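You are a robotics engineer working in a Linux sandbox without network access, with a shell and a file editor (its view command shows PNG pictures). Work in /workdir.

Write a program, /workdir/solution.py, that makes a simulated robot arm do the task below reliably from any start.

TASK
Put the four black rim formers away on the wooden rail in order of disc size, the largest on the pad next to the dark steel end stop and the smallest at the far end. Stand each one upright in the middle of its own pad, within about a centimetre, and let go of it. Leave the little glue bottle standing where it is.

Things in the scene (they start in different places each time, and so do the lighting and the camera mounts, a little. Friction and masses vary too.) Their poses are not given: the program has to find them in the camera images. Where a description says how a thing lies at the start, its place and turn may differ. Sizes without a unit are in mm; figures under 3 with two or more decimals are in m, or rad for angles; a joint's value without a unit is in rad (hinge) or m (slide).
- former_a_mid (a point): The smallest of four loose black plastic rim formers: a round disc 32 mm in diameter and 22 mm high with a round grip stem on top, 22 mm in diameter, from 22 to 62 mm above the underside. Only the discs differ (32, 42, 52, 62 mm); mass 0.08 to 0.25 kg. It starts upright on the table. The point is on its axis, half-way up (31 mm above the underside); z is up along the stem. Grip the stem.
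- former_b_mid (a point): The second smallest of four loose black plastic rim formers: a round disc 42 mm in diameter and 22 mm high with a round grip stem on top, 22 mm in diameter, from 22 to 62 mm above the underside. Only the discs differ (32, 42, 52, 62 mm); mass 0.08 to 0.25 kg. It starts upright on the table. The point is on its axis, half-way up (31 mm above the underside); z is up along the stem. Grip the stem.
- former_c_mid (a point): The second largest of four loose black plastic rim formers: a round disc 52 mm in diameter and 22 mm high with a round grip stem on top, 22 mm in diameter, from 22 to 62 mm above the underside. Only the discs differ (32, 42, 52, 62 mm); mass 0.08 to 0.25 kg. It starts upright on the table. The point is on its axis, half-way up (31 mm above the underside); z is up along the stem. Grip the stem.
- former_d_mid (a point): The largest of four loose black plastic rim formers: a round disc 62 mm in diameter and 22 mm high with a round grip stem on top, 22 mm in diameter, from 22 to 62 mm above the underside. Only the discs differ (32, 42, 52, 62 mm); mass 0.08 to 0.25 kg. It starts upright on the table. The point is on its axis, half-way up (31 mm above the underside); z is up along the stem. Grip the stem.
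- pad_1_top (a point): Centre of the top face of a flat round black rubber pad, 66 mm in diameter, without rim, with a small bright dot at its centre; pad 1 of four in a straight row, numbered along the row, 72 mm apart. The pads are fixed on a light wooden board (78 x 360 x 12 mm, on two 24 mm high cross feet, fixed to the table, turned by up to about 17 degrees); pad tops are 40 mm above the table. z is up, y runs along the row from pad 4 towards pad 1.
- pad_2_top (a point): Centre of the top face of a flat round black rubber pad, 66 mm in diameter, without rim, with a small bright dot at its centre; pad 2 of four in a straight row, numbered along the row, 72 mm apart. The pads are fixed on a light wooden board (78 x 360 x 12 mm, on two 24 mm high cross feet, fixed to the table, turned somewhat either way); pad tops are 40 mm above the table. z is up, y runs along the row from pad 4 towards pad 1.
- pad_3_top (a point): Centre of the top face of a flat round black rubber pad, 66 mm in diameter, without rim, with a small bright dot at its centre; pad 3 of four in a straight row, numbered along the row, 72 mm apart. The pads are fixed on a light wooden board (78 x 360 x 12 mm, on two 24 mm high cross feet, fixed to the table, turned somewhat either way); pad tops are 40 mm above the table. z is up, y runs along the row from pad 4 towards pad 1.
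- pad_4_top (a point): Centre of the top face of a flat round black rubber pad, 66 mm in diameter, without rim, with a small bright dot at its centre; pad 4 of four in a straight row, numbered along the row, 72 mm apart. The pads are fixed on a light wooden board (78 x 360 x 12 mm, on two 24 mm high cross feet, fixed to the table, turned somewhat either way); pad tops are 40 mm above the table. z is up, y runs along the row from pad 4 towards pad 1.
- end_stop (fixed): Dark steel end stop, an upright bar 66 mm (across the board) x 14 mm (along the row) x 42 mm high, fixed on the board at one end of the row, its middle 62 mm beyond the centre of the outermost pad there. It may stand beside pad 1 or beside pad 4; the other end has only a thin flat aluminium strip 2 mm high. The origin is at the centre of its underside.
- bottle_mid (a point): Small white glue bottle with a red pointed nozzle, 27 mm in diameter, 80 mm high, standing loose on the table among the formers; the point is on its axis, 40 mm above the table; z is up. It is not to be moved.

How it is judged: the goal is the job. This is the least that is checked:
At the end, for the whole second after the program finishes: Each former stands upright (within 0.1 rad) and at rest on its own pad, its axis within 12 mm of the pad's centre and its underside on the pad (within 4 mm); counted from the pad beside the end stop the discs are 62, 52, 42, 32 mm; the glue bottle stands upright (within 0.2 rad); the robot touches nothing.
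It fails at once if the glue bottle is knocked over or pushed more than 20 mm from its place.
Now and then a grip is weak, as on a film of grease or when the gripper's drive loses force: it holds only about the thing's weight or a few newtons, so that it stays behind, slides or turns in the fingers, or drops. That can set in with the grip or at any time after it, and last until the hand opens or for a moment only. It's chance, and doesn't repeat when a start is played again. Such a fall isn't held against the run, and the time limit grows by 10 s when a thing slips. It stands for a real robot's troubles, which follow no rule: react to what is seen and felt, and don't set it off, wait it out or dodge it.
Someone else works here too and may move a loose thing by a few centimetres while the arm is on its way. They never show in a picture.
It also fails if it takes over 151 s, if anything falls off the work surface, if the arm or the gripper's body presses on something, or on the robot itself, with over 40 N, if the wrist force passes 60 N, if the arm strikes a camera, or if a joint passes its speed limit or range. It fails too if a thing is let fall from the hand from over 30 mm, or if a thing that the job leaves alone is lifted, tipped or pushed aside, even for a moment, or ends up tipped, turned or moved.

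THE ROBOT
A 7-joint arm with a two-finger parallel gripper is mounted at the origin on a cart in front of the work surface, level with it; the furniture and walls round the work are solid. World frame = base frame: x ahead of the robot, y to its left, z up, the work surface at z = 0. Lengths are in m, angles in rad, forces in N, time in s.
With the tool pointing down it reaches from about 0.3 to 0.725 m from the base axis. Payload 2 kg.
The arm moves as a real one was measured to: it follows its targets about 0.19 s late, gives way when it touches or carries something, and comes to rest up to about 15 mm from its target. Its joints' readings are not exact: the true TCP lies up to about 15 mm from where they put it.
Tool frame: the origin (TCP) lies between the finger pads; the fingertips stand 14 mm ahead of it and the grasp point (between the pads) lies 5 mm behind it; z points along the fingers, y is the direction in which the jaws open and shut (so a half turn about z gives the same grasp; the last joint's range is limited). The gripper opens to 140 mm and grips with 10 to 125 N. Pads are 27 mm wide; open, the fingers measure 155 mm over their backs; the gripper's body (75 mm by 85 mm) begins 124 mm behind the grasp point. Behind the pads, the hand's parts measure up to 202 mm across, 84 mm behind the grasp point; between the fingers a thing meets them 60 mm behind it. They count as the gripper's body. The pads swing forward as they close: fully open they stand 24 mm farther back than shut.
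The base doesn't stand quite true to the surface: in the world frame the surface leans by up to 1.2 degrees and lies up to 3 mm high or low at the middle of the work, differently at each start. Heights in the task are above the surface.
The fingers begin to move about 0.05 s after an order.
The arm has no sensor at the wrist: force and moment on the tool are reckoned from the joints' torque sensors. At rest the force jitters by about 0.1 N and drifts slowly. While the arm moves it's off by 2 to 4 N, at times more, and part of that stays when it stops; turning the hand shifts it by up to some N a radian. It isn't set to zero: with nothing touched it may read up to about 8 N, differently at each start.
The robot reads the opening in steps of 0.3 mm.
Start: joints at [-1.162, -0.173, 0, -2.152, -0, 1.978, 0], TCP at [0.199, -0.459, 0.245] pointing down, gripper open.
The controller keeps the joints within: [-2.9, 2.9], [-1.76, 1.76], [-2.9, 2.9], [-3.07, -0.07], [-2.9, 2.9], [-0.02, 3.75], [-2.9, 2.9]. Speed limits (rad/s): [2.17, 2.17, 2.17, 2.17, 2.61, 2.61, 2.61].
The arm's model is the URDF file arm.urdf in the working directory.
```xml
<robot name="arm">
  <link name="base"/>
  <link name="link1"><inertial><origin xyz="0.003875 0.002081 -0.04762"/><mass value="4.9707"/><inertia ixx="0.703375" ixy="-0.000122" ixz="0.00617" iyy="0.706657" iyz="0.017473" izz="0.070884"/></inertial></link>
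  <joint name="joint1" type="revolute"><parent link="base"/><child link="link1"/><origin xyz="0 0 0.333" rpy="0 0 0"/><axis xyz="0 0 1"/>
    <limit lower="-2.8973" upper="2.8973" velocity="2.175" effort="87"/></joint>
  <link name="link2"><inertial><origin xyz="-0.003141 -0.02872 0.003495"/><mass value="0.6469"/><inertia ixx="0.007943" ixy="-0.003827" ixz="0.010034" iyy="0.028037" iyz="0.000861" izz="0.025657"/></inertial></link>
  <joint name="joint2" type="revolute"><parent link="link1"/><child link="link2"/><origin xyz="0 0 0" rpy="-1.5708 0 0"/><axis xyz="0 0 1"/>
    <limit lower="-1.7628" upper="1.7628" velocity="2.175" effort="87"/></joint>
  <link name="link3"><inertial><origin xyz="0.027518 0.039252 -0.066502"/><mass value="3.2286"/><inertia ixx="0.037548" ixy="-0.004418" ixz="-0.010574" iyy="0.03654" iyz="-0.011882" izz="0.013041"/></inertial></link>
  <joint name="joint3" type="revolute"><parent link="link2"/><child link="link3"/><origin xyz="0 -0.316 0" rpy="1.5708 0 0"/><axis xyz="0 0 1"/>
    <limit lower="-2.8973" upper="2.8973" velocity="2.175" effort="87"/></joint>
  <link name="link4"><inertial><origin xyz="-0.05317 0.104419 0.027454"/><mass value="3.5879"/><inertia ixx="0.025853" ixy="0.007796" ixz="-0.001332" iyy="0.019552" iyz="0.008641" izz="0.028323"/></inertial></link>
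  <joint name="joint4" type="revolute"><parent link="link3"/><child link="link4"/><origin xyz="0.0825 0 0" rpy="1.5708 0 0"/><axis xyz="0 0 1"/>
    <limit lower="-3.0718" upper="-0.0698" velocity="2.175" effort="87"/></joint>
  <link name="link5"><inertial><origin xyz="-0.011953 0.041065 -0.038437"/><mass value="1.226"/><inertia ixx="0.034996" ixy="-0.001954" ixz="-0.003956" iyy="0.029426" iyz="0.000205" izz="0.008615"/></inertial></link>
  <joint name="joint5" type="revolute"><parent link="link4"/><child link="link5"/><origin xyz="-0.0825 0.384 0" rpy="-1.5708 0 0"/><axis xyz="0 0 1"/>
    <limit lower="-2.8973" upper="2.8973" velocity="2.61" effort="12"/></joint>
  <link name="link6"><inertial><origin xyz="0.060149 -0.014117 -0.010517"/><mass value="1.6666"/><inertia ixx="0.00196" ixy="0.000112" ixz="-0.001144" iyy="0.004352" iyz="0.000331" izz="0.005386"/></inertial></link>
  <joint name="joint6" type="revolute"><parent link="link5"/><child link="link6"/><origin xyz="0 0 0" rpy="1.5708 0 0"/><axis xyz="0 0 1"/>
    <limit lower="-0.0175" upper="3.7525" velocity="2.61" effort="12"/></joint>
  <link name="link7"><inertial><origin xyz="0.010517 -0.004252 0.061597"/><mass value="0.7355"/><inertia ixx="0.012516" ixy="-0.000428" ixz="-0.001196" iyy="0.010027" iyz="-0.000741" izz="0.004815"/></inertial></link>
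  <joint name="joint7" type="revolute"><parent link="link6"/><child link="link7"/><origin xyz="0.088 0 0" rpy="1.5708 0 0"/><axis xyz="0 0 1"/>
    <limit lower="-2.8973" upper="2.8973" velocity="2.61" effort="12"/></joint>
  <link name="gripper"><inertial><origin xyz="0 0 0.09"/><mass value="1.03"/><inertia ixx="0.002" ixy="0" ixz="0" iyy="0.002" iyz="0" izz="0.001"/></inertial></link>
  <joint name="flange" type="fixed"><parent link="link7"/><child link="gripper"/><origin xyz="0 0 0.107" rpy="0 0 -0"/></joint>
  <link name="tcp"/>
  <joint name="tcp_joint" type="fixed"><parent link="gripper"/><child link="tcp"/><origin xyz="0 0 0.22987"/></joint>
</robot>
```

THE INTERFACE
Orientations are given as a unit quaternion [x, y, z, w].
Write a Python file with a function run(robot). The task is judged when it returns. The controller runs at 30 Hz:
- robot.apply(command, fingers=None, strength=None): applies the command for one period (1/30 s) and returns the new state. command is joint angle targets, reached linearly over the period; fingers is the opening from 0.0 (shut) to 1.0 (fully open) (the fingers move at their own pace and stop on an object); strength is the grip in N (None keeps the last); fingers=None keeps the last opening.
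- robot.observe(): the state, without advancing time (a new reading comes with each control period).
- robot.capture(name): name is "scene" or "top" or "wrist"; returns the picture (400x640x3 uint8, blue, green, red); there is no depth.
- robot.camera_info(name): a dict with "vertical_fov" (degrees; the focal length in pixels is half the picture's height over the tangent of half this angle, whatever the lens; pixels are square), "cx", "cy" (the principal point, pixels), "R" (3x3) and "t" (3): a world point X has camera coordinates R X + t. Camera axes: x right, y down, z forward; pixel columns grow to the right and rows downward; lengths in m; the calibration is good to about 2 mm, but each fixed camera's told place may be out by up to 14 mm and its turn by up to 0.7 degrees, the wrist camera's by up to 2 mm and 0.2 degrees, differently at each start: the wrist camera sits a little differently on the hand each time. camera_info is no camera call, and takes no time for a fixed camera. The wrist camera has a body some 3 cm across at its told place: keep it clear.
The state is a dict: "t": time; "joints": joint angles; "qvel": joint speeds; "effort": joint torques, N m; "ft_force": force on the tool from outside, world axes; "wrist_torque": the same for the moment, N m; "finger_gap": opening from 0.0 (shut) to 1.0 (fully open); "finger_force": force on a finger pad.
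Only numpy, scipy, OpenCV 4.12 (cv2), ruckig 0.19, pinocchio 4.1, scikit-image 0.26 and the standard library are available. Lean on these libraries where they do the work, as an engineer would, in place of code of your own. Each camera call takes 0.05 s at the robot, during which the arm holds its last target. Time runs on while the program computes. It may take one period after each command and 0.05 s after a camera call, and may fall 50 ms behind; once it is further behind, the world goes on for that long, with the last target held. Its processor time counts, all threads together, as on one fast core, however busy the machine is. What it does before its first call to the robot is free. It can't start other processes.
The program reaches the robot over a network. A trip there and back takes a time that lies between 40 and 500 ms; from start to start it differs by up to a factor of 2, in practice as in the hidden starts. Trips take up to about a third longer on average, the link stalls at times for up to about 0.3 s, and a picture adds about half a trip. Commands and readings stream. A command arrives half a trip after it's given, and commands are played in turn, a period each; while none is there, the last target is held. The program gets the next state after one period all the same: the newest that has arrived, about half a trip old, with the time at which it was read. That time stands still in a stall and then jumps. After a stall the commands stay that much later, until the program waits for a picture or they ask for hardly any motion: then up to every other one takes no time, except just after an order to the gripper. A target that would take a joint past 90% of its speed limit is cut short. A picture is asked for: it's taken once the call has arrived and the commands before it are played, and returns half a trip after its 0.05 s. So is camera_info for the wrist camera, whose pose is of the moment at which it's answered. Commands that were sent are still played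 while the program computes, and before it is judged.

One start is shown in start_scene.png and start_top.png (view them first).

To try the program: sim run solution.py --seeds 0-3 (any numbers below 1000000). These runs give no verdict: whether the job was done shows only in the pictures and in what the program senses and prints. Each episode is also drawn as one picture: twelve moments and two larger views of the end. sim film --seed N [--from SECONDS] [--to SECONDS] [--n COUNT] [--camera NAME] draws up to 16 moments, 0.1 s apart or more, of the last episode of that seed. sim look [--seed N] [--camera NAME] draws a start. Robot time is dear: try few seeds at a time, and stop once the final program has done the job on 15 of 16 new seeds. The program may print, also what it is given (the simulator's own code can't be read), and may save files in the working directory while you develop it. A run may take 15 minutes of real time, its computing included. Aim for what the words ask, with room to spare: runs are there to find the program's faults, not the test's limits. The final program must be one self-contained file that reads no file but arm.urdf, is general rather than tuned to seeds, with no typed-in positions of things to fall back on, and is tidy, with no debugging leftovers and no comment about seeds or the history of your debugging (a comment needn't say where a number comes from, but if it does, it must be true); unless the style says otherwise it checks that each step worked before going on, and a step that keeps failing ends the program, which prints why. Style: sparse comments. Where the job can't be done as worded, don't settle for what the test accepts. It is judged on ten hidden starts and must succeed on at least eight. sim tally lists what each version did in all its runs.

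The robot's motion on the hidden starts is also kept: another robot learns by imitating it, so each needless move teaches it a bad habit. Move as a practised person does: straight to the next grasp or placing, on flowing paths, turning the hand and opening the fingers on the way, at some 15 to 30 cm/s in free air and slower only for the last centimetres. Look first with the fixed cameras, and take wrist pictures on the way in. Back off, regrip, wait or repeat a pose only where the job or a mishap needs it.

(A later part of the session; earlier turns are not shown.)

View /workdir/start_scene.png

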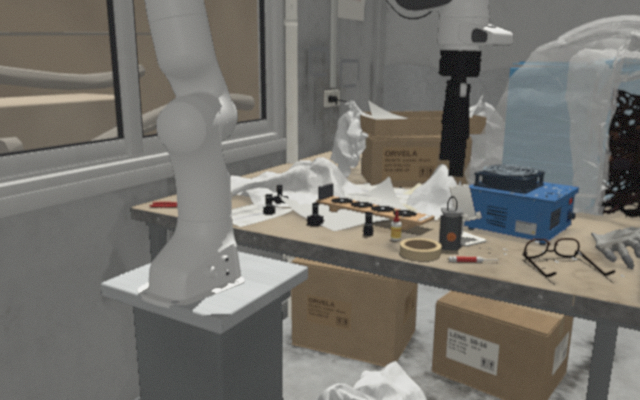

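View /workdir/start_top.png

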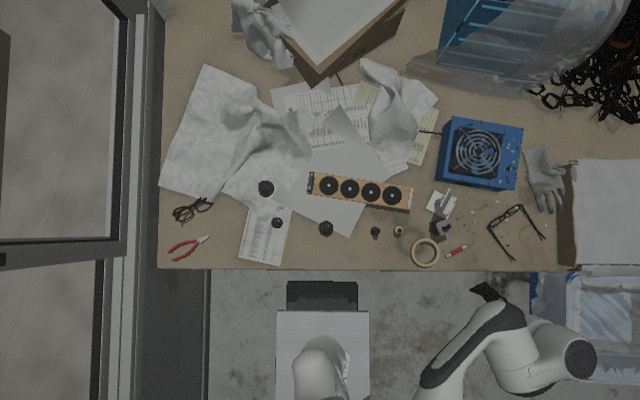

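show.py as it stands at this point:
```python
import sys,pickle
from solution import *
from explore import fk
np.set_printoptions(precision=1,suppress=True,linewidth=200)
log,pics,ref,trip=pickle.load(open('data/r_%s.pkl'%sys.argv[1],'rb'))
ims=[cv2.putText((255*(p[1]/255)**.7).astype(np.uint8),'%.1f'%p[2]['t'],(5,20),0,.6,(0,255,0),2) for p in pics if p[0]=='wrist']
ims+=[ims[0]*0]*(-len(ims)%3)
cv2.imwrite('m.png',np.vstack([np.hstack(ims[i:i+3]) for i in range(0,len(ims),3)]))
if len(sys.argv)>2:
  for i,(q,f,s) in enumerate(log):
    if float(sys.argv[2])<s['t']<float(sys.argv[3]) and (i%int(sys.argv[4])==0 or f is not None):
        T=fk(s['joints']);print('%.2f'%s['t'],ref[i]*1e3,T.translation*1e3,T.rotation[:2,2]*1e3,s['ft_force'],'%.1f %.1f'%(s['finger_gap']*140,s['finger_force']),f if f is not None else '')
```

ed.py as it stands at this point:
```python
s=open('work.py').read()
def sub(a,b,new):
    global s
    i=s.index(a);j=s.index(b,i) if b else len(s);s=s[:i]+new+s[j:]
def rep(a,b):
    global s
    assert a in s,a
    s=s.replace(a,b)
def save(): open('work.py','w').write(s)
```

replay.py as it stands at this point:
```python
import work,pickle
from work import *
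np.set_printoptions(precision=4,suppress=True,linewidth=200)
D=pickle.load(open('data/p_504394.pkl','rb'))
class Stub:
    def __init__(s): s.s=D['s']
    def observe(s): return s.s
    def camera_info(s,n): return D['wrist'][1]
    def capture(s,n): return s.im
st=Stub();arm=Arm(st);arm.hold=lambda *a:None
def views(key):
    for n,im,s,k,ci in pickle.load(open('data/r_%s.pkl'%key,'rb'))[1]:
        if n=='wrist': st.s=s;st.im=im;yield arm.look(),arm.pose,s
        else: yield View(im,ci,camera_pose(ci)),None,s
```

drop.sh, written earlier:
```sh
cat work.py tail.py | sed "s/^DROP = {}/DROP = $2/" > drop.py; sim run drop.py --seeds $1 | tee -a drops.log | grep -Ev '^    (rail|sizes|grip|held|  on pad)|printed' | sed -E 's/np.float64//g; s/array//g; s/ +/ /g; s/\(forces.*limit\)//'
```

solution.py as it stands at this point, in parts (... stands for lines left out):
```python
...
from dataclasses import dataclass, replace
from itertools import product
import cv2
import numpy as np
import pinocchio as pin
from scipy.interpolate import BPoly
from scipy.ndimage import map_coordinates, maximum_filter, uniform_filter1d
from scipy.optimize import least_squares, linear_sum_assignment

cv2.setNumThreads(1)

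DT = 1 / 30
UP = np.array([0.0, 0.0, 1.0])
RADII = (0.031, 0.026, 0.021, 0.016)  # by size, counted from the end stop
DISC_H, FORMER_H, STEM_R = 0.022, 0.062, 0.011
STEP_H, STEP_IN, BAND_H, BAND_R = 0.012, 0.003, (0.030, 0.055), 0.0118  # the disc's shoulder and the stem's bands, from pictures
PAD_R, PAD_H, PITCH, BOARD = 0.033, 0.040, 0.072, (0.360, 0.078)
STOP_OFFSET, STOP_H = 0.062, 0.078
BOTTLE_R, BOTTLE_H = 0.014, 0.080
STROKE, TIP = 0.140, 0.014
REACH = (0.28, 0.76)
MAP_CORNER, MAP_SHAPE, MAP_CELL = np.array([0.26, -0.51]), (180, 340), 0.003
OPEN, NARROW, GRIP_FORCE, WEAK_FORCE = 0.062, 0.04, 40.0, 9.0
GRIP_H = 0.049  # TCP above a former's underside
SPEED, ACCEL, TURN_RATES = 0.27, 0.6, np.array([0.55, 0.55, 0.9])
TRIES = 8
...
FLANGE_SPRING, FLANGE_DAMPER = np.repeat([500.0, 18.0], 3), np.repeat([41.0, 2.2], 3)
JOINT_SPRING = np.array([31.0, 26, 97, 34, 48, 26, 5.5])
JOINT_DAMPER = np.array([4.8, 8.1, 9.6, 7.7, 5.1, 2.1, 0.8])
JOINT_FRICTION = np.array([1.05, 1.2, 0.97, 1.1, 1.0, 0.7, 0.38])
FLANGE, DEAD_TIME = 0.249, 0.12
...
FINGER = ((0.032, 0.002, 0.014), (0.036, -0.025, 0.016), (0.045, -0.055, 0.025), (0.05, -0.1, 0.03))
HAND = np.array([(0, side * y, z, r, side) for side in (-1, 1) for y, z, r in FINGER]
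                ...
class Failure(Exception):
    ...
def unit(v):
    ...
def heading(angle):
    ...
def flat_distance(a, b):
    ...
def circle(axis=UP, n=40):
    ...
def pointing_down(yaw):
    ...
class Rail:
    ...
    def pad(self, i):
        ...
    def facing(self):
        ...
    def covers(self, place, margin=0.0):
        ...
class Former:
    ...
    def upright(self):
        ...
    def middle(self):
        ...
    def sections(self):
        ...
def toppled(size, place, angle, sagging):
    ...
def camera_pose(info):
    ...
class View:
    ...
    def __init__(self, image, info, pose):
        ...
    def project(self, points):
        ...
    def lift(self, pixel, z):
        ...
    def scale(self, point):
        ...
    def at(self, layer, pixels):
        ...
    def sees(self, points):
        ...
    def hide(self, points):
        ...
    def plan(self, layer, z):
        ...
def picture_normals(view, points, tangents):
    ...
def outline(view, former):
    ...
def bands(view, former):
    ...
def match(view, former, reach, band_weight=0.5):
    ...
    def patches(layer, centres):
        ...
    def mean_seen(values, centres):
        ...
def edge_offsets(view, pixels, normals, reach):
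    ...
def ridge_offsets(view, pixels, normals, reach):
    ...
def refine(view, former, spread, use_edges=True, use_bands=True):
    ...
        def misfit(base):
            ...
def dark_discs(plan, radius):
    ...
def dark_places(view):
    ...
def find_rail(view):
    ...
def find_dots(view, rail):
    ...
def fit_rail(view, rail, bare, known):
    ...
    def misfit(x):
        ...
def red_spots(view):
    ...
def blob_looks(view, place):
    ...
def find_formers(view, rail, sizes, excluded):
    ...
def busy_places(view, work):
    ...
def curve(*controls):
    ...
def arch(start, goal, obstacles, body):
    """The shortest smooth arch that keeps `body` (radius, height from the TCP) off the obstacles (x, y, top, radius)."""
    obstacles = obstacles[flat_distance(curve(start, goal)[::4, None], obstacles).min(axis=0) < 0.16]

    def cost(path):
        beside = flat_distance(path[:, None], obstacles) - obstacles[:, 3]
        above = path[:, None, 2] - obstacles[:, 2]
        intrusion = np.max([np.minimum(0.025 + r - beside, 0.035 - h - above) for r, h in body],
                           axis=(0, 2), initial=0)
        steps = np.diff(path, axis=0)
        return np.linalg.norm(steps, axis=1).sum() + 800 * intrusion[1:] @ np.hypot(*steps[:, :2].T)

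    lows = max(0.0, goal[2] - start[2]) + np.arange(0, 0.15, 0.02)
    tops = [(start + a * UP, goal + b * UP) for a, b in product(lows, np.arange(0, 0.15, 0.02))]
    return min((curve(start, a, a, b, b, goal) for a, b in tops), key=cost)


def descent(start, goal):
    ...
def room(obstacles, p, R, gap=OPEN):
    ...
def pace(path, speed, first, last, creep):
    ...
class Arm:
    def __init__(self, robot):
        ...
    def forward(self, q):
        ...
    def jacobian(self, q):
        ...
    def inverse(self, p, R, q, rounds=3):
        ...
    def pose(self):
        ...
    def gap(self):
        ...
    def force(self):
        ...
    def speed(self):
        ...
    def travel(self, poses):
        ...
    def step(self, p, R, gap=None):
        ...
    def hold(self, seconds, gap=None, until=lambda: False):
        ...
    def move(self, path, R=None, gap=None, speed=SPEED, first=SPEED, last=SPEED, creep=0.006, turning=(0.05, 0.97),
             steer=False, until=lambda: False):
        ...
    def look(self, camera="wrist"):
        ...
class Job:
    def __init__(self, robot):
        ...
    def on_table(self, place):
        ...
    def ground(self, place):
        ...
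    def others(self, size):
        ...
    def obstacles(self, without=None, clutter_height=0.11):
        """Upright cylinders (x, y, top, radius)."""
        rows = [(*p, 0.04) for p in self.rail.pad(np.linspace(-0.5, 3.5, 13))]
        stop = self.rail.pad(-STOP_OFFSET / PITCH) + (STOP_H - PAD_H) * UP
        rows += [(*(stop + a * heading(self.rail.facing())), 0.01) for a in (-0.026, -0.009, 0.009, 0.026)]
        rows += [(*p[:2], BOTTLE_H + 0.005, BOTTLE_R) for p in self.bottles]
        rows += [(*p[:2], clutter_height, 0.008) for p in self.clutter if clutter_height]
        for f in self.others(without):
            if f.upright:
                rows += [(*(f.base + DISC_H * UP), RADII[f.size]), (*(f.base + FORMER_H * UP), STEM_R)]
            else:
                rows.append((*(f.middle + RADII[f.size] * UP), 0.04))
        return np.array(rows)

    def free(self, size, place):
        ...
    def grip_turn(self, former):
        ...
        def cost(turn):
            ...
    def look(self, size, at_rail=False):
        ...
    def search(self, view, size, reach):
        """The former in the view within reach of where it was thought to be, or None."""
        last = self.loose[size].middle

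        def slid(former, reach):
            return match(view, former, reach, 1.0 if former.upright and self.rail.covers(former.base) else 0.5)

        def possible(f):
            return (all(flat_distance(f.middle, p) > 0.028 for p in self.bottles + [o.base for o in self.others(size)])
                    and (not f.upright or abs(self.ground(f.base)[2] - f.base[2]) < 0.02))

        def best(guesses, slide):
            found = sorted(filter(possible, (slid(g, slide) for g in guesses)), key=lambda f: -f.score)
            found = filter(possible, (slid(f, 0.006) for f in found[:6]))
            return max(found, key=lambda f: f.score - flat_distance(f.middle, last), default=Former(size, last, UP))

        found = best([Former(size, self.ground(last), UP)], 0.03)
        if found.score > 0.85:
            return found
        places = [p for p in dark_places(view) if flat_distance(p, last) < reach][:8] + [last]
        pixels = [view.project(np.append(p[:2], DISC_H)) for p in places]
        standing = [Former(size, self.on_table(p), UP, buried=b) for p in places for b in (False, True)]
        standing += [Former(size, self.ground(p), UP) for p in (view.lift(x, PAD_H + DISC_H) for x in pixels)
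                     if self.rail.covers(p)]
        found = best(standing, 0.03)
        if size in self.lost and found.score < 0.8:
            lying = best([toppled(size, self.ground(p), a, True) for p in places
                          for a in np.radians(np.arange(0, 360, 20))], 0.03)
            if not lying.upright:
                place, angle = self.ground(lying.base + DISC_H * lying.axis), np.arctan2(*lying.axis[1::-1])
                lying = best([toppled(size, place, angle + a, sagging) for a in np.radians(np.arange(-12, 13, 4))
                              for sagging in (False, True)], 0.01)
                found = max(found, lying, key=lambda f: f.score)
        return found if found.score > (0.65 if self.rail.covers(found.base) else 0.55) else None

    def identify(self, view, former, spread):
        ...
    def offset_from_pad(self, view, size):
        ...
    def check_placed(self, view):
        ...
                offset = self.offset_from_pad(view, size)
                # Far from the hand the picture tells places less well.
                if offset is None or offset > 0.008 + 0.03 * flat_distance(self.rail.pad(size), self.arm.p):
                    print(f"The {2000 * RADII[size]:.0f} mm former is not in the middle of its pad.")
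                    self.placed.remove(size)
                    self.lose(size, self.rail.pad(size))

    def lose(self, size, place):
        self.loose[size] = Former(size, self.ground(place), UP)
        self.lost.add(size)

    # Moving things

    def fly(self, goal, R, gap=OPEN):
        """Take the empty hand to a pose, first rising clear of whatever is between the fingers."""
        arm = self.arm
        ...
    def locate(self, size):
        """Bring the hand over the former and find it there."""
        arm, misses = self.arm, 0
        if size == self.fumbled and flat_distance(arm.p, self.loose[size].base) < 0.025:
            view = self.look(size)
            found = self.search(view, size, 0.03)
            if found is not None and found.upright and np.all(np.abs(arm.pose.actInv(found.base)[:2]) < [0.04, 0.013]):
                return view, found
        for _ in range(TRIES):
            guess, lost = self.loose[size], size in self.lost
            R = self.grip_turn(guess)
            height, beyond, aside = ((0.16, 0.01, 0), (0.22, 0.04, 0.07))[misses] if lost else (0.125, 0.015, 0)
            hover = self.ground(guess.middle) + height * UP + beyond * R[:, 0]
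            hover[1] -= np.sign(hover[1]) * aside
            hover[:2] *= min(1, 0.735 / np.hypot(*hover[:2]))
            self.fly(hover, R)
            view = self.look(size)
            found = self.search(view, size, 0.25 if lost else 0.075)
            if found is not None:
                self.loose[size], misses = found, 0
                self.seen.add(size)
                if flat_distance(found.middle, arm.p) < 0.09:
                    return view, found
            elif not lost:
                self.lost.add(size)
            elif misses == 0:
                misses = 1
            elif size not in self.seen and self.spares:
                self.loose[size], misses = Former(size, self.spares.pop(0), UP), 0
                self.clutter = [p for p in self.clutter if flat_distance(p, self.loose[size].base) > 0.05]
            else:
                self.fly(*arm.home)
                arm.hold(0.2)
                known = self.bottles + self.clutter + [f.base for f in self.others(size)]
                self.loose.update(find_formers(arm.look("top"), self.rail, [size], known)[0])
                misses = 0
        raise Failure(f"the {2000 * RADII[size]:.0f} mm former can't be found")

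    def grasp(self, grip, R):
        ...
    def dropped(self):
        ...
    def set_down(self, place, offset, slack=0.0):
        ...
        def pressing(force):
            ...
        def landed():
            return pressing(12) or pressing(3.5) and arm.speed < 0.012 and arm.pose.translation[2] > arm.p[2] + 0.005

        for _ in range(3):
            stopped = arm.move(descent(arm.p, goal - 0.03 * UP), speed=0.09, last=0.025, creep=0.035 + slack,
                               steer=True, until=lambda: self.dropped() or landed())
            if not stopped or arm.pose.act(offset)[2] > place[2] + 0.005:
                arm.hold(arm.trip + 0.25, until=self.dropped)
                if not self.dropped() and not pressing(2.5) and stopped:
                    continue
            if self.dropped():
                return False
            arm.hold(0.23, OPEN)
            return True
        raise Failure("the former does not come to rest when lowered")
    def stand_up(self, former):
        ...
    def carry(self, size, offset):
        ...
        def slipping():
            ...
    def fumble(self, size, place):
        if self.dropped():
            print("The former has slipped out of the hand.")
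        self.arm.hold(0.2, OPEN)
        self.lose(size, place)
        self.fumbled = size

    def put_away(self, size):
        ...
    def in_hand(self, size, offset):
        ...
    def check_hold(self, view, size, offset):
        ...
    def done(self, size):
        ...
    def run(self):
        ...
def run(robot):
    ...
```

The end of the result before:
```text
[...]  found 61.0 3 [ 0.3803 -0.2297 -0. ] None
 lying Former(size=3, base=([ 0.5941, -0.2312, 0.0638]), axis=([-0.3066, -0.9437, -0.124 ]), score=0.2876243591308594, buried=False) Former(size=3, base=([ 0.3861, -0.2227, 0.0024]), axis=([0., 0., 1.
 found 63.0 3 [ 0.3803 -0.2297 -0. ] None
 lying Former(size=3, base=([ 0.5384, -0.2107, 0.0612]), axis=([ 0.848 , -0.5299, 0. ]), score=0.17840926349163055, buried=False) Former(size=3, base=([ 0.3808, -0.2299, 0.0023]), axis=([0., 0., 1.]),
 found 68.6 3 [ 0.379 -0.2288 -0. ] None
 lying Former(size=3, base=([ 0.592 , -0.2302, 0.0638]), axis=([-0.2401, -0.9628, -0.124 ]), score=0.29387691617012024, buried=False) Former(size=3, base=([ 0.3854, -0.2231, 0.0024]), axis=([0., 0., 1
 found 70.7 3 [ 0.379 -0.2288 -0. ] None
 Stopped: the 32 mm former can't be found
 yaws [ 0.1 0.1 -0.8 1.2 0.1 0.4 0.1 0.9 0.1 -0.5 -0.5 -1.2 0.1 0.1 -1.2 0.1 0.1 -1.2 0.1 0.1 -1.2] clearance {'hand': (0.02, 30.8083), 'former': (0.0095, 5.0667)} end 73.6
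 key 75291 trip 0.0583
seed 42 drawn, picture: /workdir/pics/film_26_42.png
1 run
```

```bash
cd /workdir && cp data/r_75291.pkl data/r_drop3.pkl; cp data/r_359025.pkl data/r_drop4.pkl; python show.py 75291; python -c "
import cv2;m=cv2.imread('m.png');cv2.imwrite('m1.png',m[800:1600])"; python show.py 359025; python -c "
import cv2;m=cv2.imread('m.png');cv2.imwrite('m2.png',m[800:2400])"
```

View /workdir/m1.png

View /workdir/m2.png

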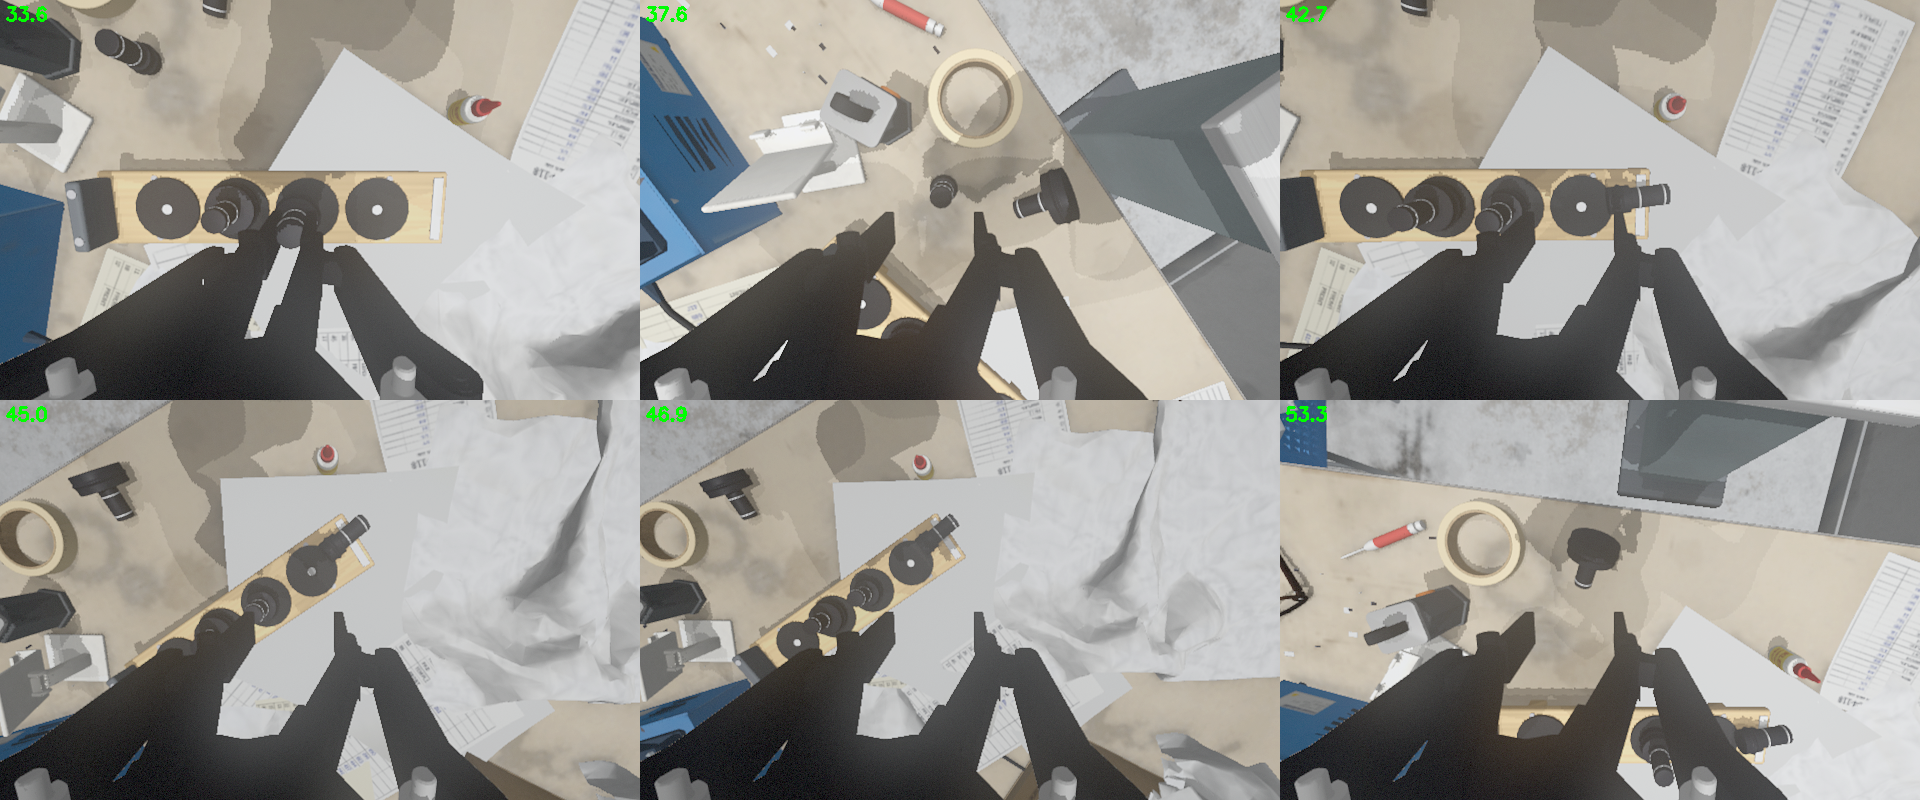

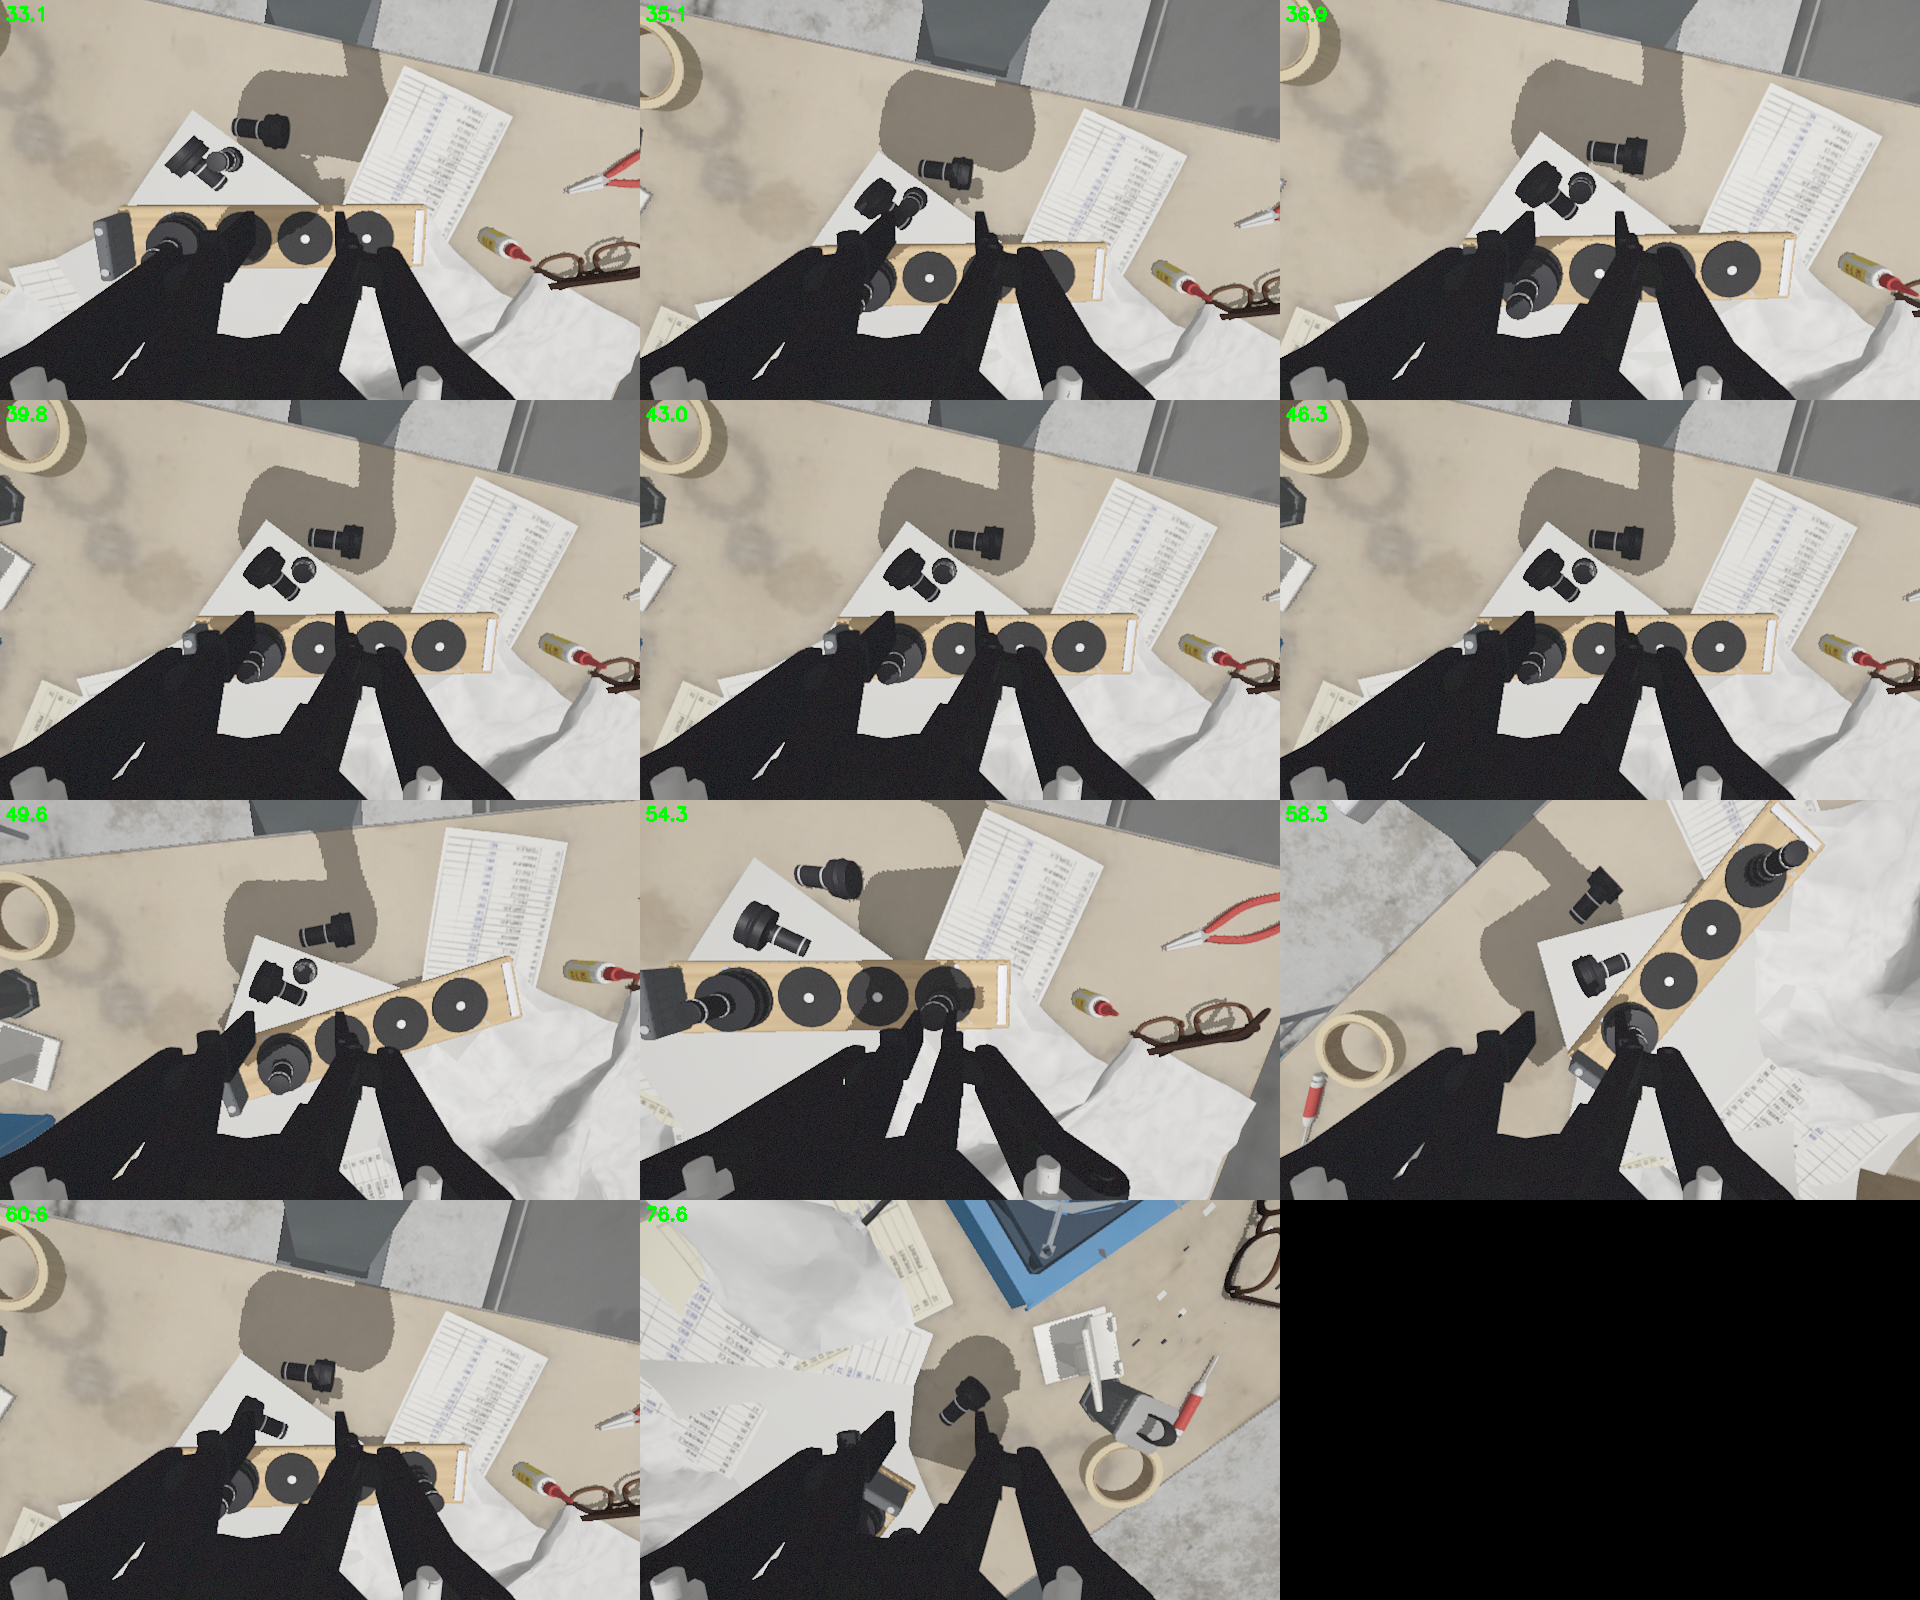

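```bash
cd /workdir && python - <<'E'
from ed import *
rep("self.bottles + [o.base for o in self.others(size)])","self.bottles + [o.middle for o in self.others(size)])")
rep("self.bottles + self.clutter + [f.base for f in self.others(size)]","self.bottles + self.clutter + [f.middle for f in self.others(size)]")
rep("(0.65 if self.rail.covers(found.base) else 0.55)","(0.65 if found.upright and self.rail.covers(found.base) else 0.55)")
rep('''                rows.append((*(f.middle + RADII[f.size] * UP), 0.04))
''','''                rows += [(*(f.base + h * f.axis + r * UP), r)
                         for h, r in ((DISC_H / 2, RADII[f.size]), (0.035, STEM_R), (0.055, STEM_R))]
''')
rep('''        """Free places on the table within the area of the work, the nearest first."""''','''        """Free places on the table within the area of the work, the near and central ones first."""''')
rep('''        return [p for p in spots if self.free(size, p) > gap and REACH[0] + 0.11 < np.hypot(*p[:2]) < REACH[1] - 0.12
                and flat_distance(p, self.work).min() < 0.15]''','''        spots = [p for p in spots if self.free(size, p) > gap and REACH[0] + 0.11 < np.hypot(*p[:2]) < REACH[1] - 0.12
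                 and flat_distance(p, self.work).min() < 0.15]
        return sorted(spots, key=lambda p: flat_distance(p, near) + 0.8 * flat_distance(p, self.work.mean(axis=0)))''')
rep('''                if next(self.leaning_grips(toppled(former.size, spot, lie, True), 0.025), None) is None:
''','''                laid = toppled(former.size, spot, lie, True)
                if next(self.leaning_grips(laid, 0.025), None) is None or self.plan_stand_up(laid) is None:
''')
save()
E
cat > t16.py <<'E'
from replay import *
V=list(views('drop4'))
top=V[0][0];j=Job.__new__(Job);j.arm=arm;j.rail=find_rail(top);j.bottles=red_spots(top);j.clutter=[];j.levels=[(np.array([.45,0,.005]),.001)];j.placed={0,3};j.lost={1,2}
j.loose={1:Former(1,np.array([ 0.4577, -0.0943, 0.0362]),np.array([ 0.5765, 0.7378, -0.3511])),2:Former(2,np.array([0.4175, 0.0206, 0.0293]),np.array([ 0.1014, -0.9648, -0.2425]))}
for v,p,s in V:
    if 50<s['t']<62:
        if s['t']<55: j.rail,_=fit_rail(v,j.rail,[1,2],False);print(j.rail)
        print(s['t'],np.array(dark_places(v)),j.search(v,1,.25))
E
python t16.py
```

```text
Rail(centre=array([0.5383, 0.0342, 0.0511]), angle=np.float64(1.7555112921789304), slope=np.float64(-0.0020624677493646616))
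lying Former(size=1, base=array([ 0.4792, -0.0785,  0.0369]), axis=array([ 0.2893,  0.8905, -0.3511]), score=0.7602386474609375, buried=False) Former(size=1, base=array([ 0.4882, -0.0183,  0.0049]), axis=array([0., 0., 1.]), score=0.4692305326461792, buried=True)
54.275 [[ 0.485 -0.072  0.   ]
 [ 0.419  0.012  0.   ]
 [ 0.494 -0.039  0.   ]
 [ 0.536  0.063  0.   ]
 [ 0.425 -0.027  0.   ]
 [ 0.524  0.138  0.   ]
 [ 0.554 -0.015  0.   ]
 [ 0.563  0.135  0.   ]
 [ 0.539  0.402  0.   ]
 [ 0.521  0.438  0.   ]
 [ 0.518  0.48   0.   ]
 [ 0.581 -0.123  0.   ]
 [ 0.338  0.129  0.   ]
 [ 0.308  0.291  0.   ]
 [ 0.524  0.18   0.   ]
 [ 0.548 -0.081  0.   ]
 [ 0.5    0.297  0.   ]
 [ 0.587 -0.174  0.   ]
 [ 0.593 -0.015  0.   ]] Former(size=1, base=array([ 0.4792, -0.0785,  0.0369]), axis=array([ 0.2893,  0.8905, -0.3511]), score=0.7602386474609375, buried=False)
lying Former(size=1, base=array([ 0.4783, -0.0823,  0.0369]), axis=array([ 0.3508,  0.8681, -0.3511]), score=0.8736215829849243, buried=False) Former(size=1, base=array([ 0.4931, -0.0382,  0.0049]), axis=array([0., 0., 1.]), score=0.4664347767829895, buried=True)
58.3 [[ 0.482 -0.075  0.   ]
 [ 0.494 -0.039  0.   ]
 [ 0.524  0.144  0.   ]
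 [ 0.419  0.006  0.   ]
 [ 0.539  0.069  0.   ]
 [ 0.425 -0.027  0.   ]
 [ 0.554 -0.006  0.   ]
 [ 0.536  0.195  0.   ]
 [ 0.566 -0.159  0.   ]
 [ 0.542 -0.099  0.   ]
 [ 0.362 -0.396  0.   ]
 [ 0.56  -0.066  0.   ]
 [ 0.5    0.069  0.   ]
 [ 0.524 -0.192  0.   ]
 [ 0.578  0.069  0.   ]
 [ 0.593 -0.006  0.   ]
 [ 0.281 -0.399  0.   ]
 [ 0.389 -0.312  0.   ]] Former(size=1, base=array([ 0.4783, -0.0823,  0.0369]), axis=array([ 0.3508,  0.8681, -0.3511]), score=0.8736215829849243, buried=False)
lying Former(size=1, base=array([ 0.4825, -0.0817,  0.0369]), axis=array([ 0.2893,  0.8905, -0.3511]), score=0.8430248498916626, buried=False) Former(size=1, base=array([ 0.4855, -0.0341,  0.0049]), axis=array([0., 0., 1.]), score=0.48396700620651245, buried=True)
60.6 [[ 0.494 -0.039  0.   ]
 [ 0.47  -0.072  0.   ]
 [ 0.425 -0.027  0.   ]
 [ 0.419  0.009  0.   ]
 [ 0.605 -0.069  0.   ]
 [ 0.572 -0.069  0.   ]
 [ 0.518  0.429  0.   ]
 [ 0.56  -0.006  0.   ]
 [ 0.536  0.393  0.   ]
 [ 0.5    0.288  0.   ]
 [ 0.527  0.012  0.   ]
 [ 0.602 -0.006  0.   ]] Former(size=1, base=array([ 0.4825, -0.0817,  0.0369]), axis=array([ 0.2893,  0.8905, -0.3511]), score=0.8430248498916626, buried=False)
```

```bash
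cd /workdir && bash drop.sh 42 '{3:0.03}' | cut -c1-160
```

```text
seed 42: ran (80.18 s, 2.5 s of it while the program computed)
 peaks : {'wrist_N': 8.78, 'joint_speed': 0.63}
 found 3.3 0 [ 0.4861 -0.116 0. ] (([ 0.494 , -0.1197, 0. ]), 0.83, False, (1.0))
 down True [0.6486 2.792 0.0168] [-0.0012 0.001 -3.7763] [-0.8256 -3.0616 0. ] [-1.3514 -1.45 3.7129]
 found 12.9 1 [0.5247 0.3148 0. ] (([0.5386, 0.3174, 0.0011]), 0.69, False, (1.0))
 down True [-0.3921 -1.6423 -5.6004] [ 0.0004 -0.0002 -10.8445] [1.4323 3.4712 0. ] [0.5613 0.8029 6.0025]
 found 27.2 2 [0.4867 0.1112 0. ] (([0.4871, 0.1119, 0.0041]), 0.79, False, (1.0))
 down True [-0.0282 -1.5687 -0.9596] [-0.0006 -0.0014 -2.9028] [0.8917 3.0816 0. ] [ 0.2997 -2.2019 0.7346]
 found 35.5 3 [ 0.4447 -0.306 0.0008] (([ 0.4447, -0.306 , 0.0008]), 0.88, False, (1.0))
 INJECT 3 38.8917 [ 0.5599 -0.0687 0.1871]
 The former has slipped out of the hand.
 lying Former(size=3, base=([ 0.5937, -0.0612, 0.0588]), axis=([-0.9976, -0.0698, 0. ]), score=0.10159853845834732, buried=False) Former(size=3, base=([ 0.5486,
 here None
 lying Former(size=3, base=([ 0.5607, -0.0162, 0.0614]), axis=([-0.2401, 0.9628, -0.124 ]), score=0.6661921739578247, buried=False) Former(size=3, base=([ 0.568
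 found 42.5 3 [ 0.5685 -0.0512 0.0428] (([ 0.5607, -0.0162, 0.0614]), 0.67, False, (-0.12403473458920847))
 The former has toppled: standing it up.
 lying Former(size=3, base=([ 0.5595, -0.0161, 0.0614]), axis=([-0.2401, 0.9628, -0.124 ]), score=0.6572999954223633, buried=False) Former(size=3, base=([0.5468
 found 54.5 3 [ 0.5618 -0.0186 0.0428] (([ 0.5595, -0.0161, 0.0614]), 0.66, False, (-0.12403473458920847))
 The former has toppled: standing it up.
 down True [ 0.6546 0.0739 -10.2199] [ 0. 0. -17.6923] [0.1507 3.6618 0. ] [-0.0474 -1.1207 4.0185]
 lying Former(size=3, base=([0.5735, 0.0791, 0.0225]), axis=([ 0.8761, 0.4658, -0.124 ]), score=0.29134711623191833, buried=False) Former(size=3, base=([0.5851,
 found 71.4 3 [0.5802 0.0773 0.0038] (([0.5851, 0.0855, 0.0038]), 0.7, False, (1.0))
 down True [ 0.4262 -1.5795 -1.6065] [-0.0001 -0.0002 -7.1146] [-0.3122 3.8152 0. ] [ 2.1607 -1.7609 3.7174]
 All four formers stand on their pads.
 yaws [ 0.1 0.1 1.2 0.1 0.3 0.1 0.9 0.1 -0.5 0.1 0.8 0.1 0.1] clearance {'hand': (0.0052, 59.825), 'former': (0.0095, 5.075)} end 78.2917
 key 75291 trip 0.0583
seed 42 drawn, picture: /workdir/pics/film_27_42.png
1 run
```

```bash
cd /workdir && python - <<'E'
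from ed import *
rep('''        if self.dropped():
            print("The former has slipped out of the hand.")
        self.arm.hold(0.2, OPEN)
        self.lose(size, place)
''','''        self.lose(size, place)
        self.arm.hold(0.2, OPEN)
''')
rep('''    def lose(self, size, place):
''','''    def lose(self, size, place):
        if self.dropped():
            print("The former has slipped out of the hand.")
''')
rep("STEP_H, STEP_IN, BAND_H, BAND_R = 0.012, 0.003, (0.030, 0.055), 0.0118  # the disc's shoulder and the stem's bands, from pictures","STEP_H, STEP_IN = 0.012, 0.003  # the disc's shoulder\nBAND_H, BAND_R = (0.030, 0.055), 0.0118  # the bright bands round the stem")
rep('''"""The shortest smooth arch that keeps `body` (radius, height from the TCP) off the obstacles (x, y, top, radius)."""''','''"""The shortest smooth arch that keeps `body` (radius, height from the TCP) off the obstacles."""''')
save()
E
grep -v '#D$' work.py > solution.py; python - <<'E'
import ast,re
s=open('/workdir/solution.py').read();t=ast.parse(s)
names=set()
for n in ast.walk(t):
    if isinstance(n,(ast.FunctionDef,ast.ClassDef)): names.add(n.name)
    if isinstance(n,ast.Name) and isinstance(n.ctx,ast.Store): names.add(n.id)
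    if isinstance(n,ast.alias): names.add(n.asname or n.name)
    if isinstance(n,ast.Attribute) and isinstance(n.ctx,ast.Store): names.add(n.attr)
print([n for n in names if len(re.findall(r'\b%s\b'%n,s))<2])
print([(i+1,len(l)) for i,l in enumerate(s.split('\n')) if len(l)>120], len(s.split('\n')))
E
grep -n '#' solution.py | cut -c1-150; grep -n print solution.py
```

```bash
cd /workdir && sim run solution.py --seeds 200-203 | tee -a final.log
```

```text
[]
[(137, 123), (405, 121), (705, 121)] 1060
16:RADII = (0.031, 0.026, 0.021, 0.016)  # by size, counted from the end stop
18:STEP_H, STEP_IN = 0.012, 0.003  # the disc's shoulder
19:BAND_H, BAND_R = (0.030, 0.055), 0.0118  # the bright bands round the stem
29:GRIP_H = 0.049  # TCP above a former's underside
33:# The arm as springs, dampers and dry friction, fitted to logged moves.
40:# The open hand as spheres (x, y, z, radius, side of the finger) in the tool frame.
74:    centre: np.ndarray  # at the height of the pad tops
75:    angle: float  # of the row, pointing away from the end stop
92:    base: np.ndarray  # centre of the underside
95:    buried: bool = False  # only the end of the stem shows above the cloth
119:# ---------------------------------------------------------------- vision
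224:    # A stretch of outline that is bright on both sides may just be covered; one that is dark outside is wrong.
229:        # Seen from straight above, the bands are too thin to count on.
319:    # The steel stop is darker than the aluminium strip at the other end.
403:    # Shadows are brownish; a former with a ragged outline stands in white cloth.
408:    # Clean fits decide; a disc hidden under the cloth gets the size that is left over.
425:# ---------------------------------------------------------------- motion
577:                # What the arm still misses sideways is trimmed out, allowing for the age of the readings.
598:        # Each finger with its links, as (half width, sideways from the pad, along the tool).
610:# ---------------------------------------------------------------- the job
626:    # What is known of the scene
673:    # Looking with the wrist camera
762:                # Far from the hand the picture tells places less well.
774:    # Moving things
1043:            # One that has fallen on the rail is in the way; a toppled one needs its neighbours out of the way.
764:                    print(f"The {2000 * RADII[size]:.0f} mm former is not in the middle of its pad.")
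770:            print("The former has slipped out of the hand.")
828:            print("The hand met something on the way down.")
835:            print("The fingers did not close on the former as they should.")
966:            print("The grip has gone weak: setting the former down to take it anew.")
983:                print("The former has toppled: standing it up.")
1052:        print("All four formers stand on their pads.")
1059:        print("Stopped:", failure)
```

```text
seed 200: ran (35.7 s, 0.59 s of it while the program computed)
  peaks (forces smoothed over 0.04 s; joint_speed as a share of its limit): {'wrist_N': 8.41, 'joint_speed': 0.43}
  printed:
    All four formers stand on their pads.
seed 201: ran (37.91 s, 0.62 s of it while the program computed)
  peaks (forces smoothed over 0.04 s; joint_speed as a share of its limit): {'wrist_N': 8.93, 'joint_speed': 0.36}
  printed:
    All four formers stand on their pads.
seed 202: ran (46.36 s, 0.62 s of it while the program computed)
  peaks (forces smoothed over 0.04 s; joint_speed as a share of its limit): {'wrist_N': 10.29, 'joint_speed': 0.57}
  printed:
    The former has slipped out of the hand.
    All four formers stand on their pads.
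seed 203: ran (47.94 s, 0.72 s of it while the program computed)
  peaks (forces smoothed over 0.04 s; joint_speed as a share of its limit): {'wrist_N': 11.26, 'joint_speed': 0.52}; upsets: ['former_d was moved 23 mm at 2.6 s']
  printed:
    The grip has gone weak: setting the former down to take it anew.
    All four formers stand on their pads.
seed 200 drawn, picture: /workdir/pics/film_31_200.png
seed 201 drawn, picture: /workdir/pics/film_31_201.png
seed 202 drawn, picture: /workdir/pics/film_31_202.png
seed 203 drawn, picture: /workdir/pics/film_31_203.png
4 run
```

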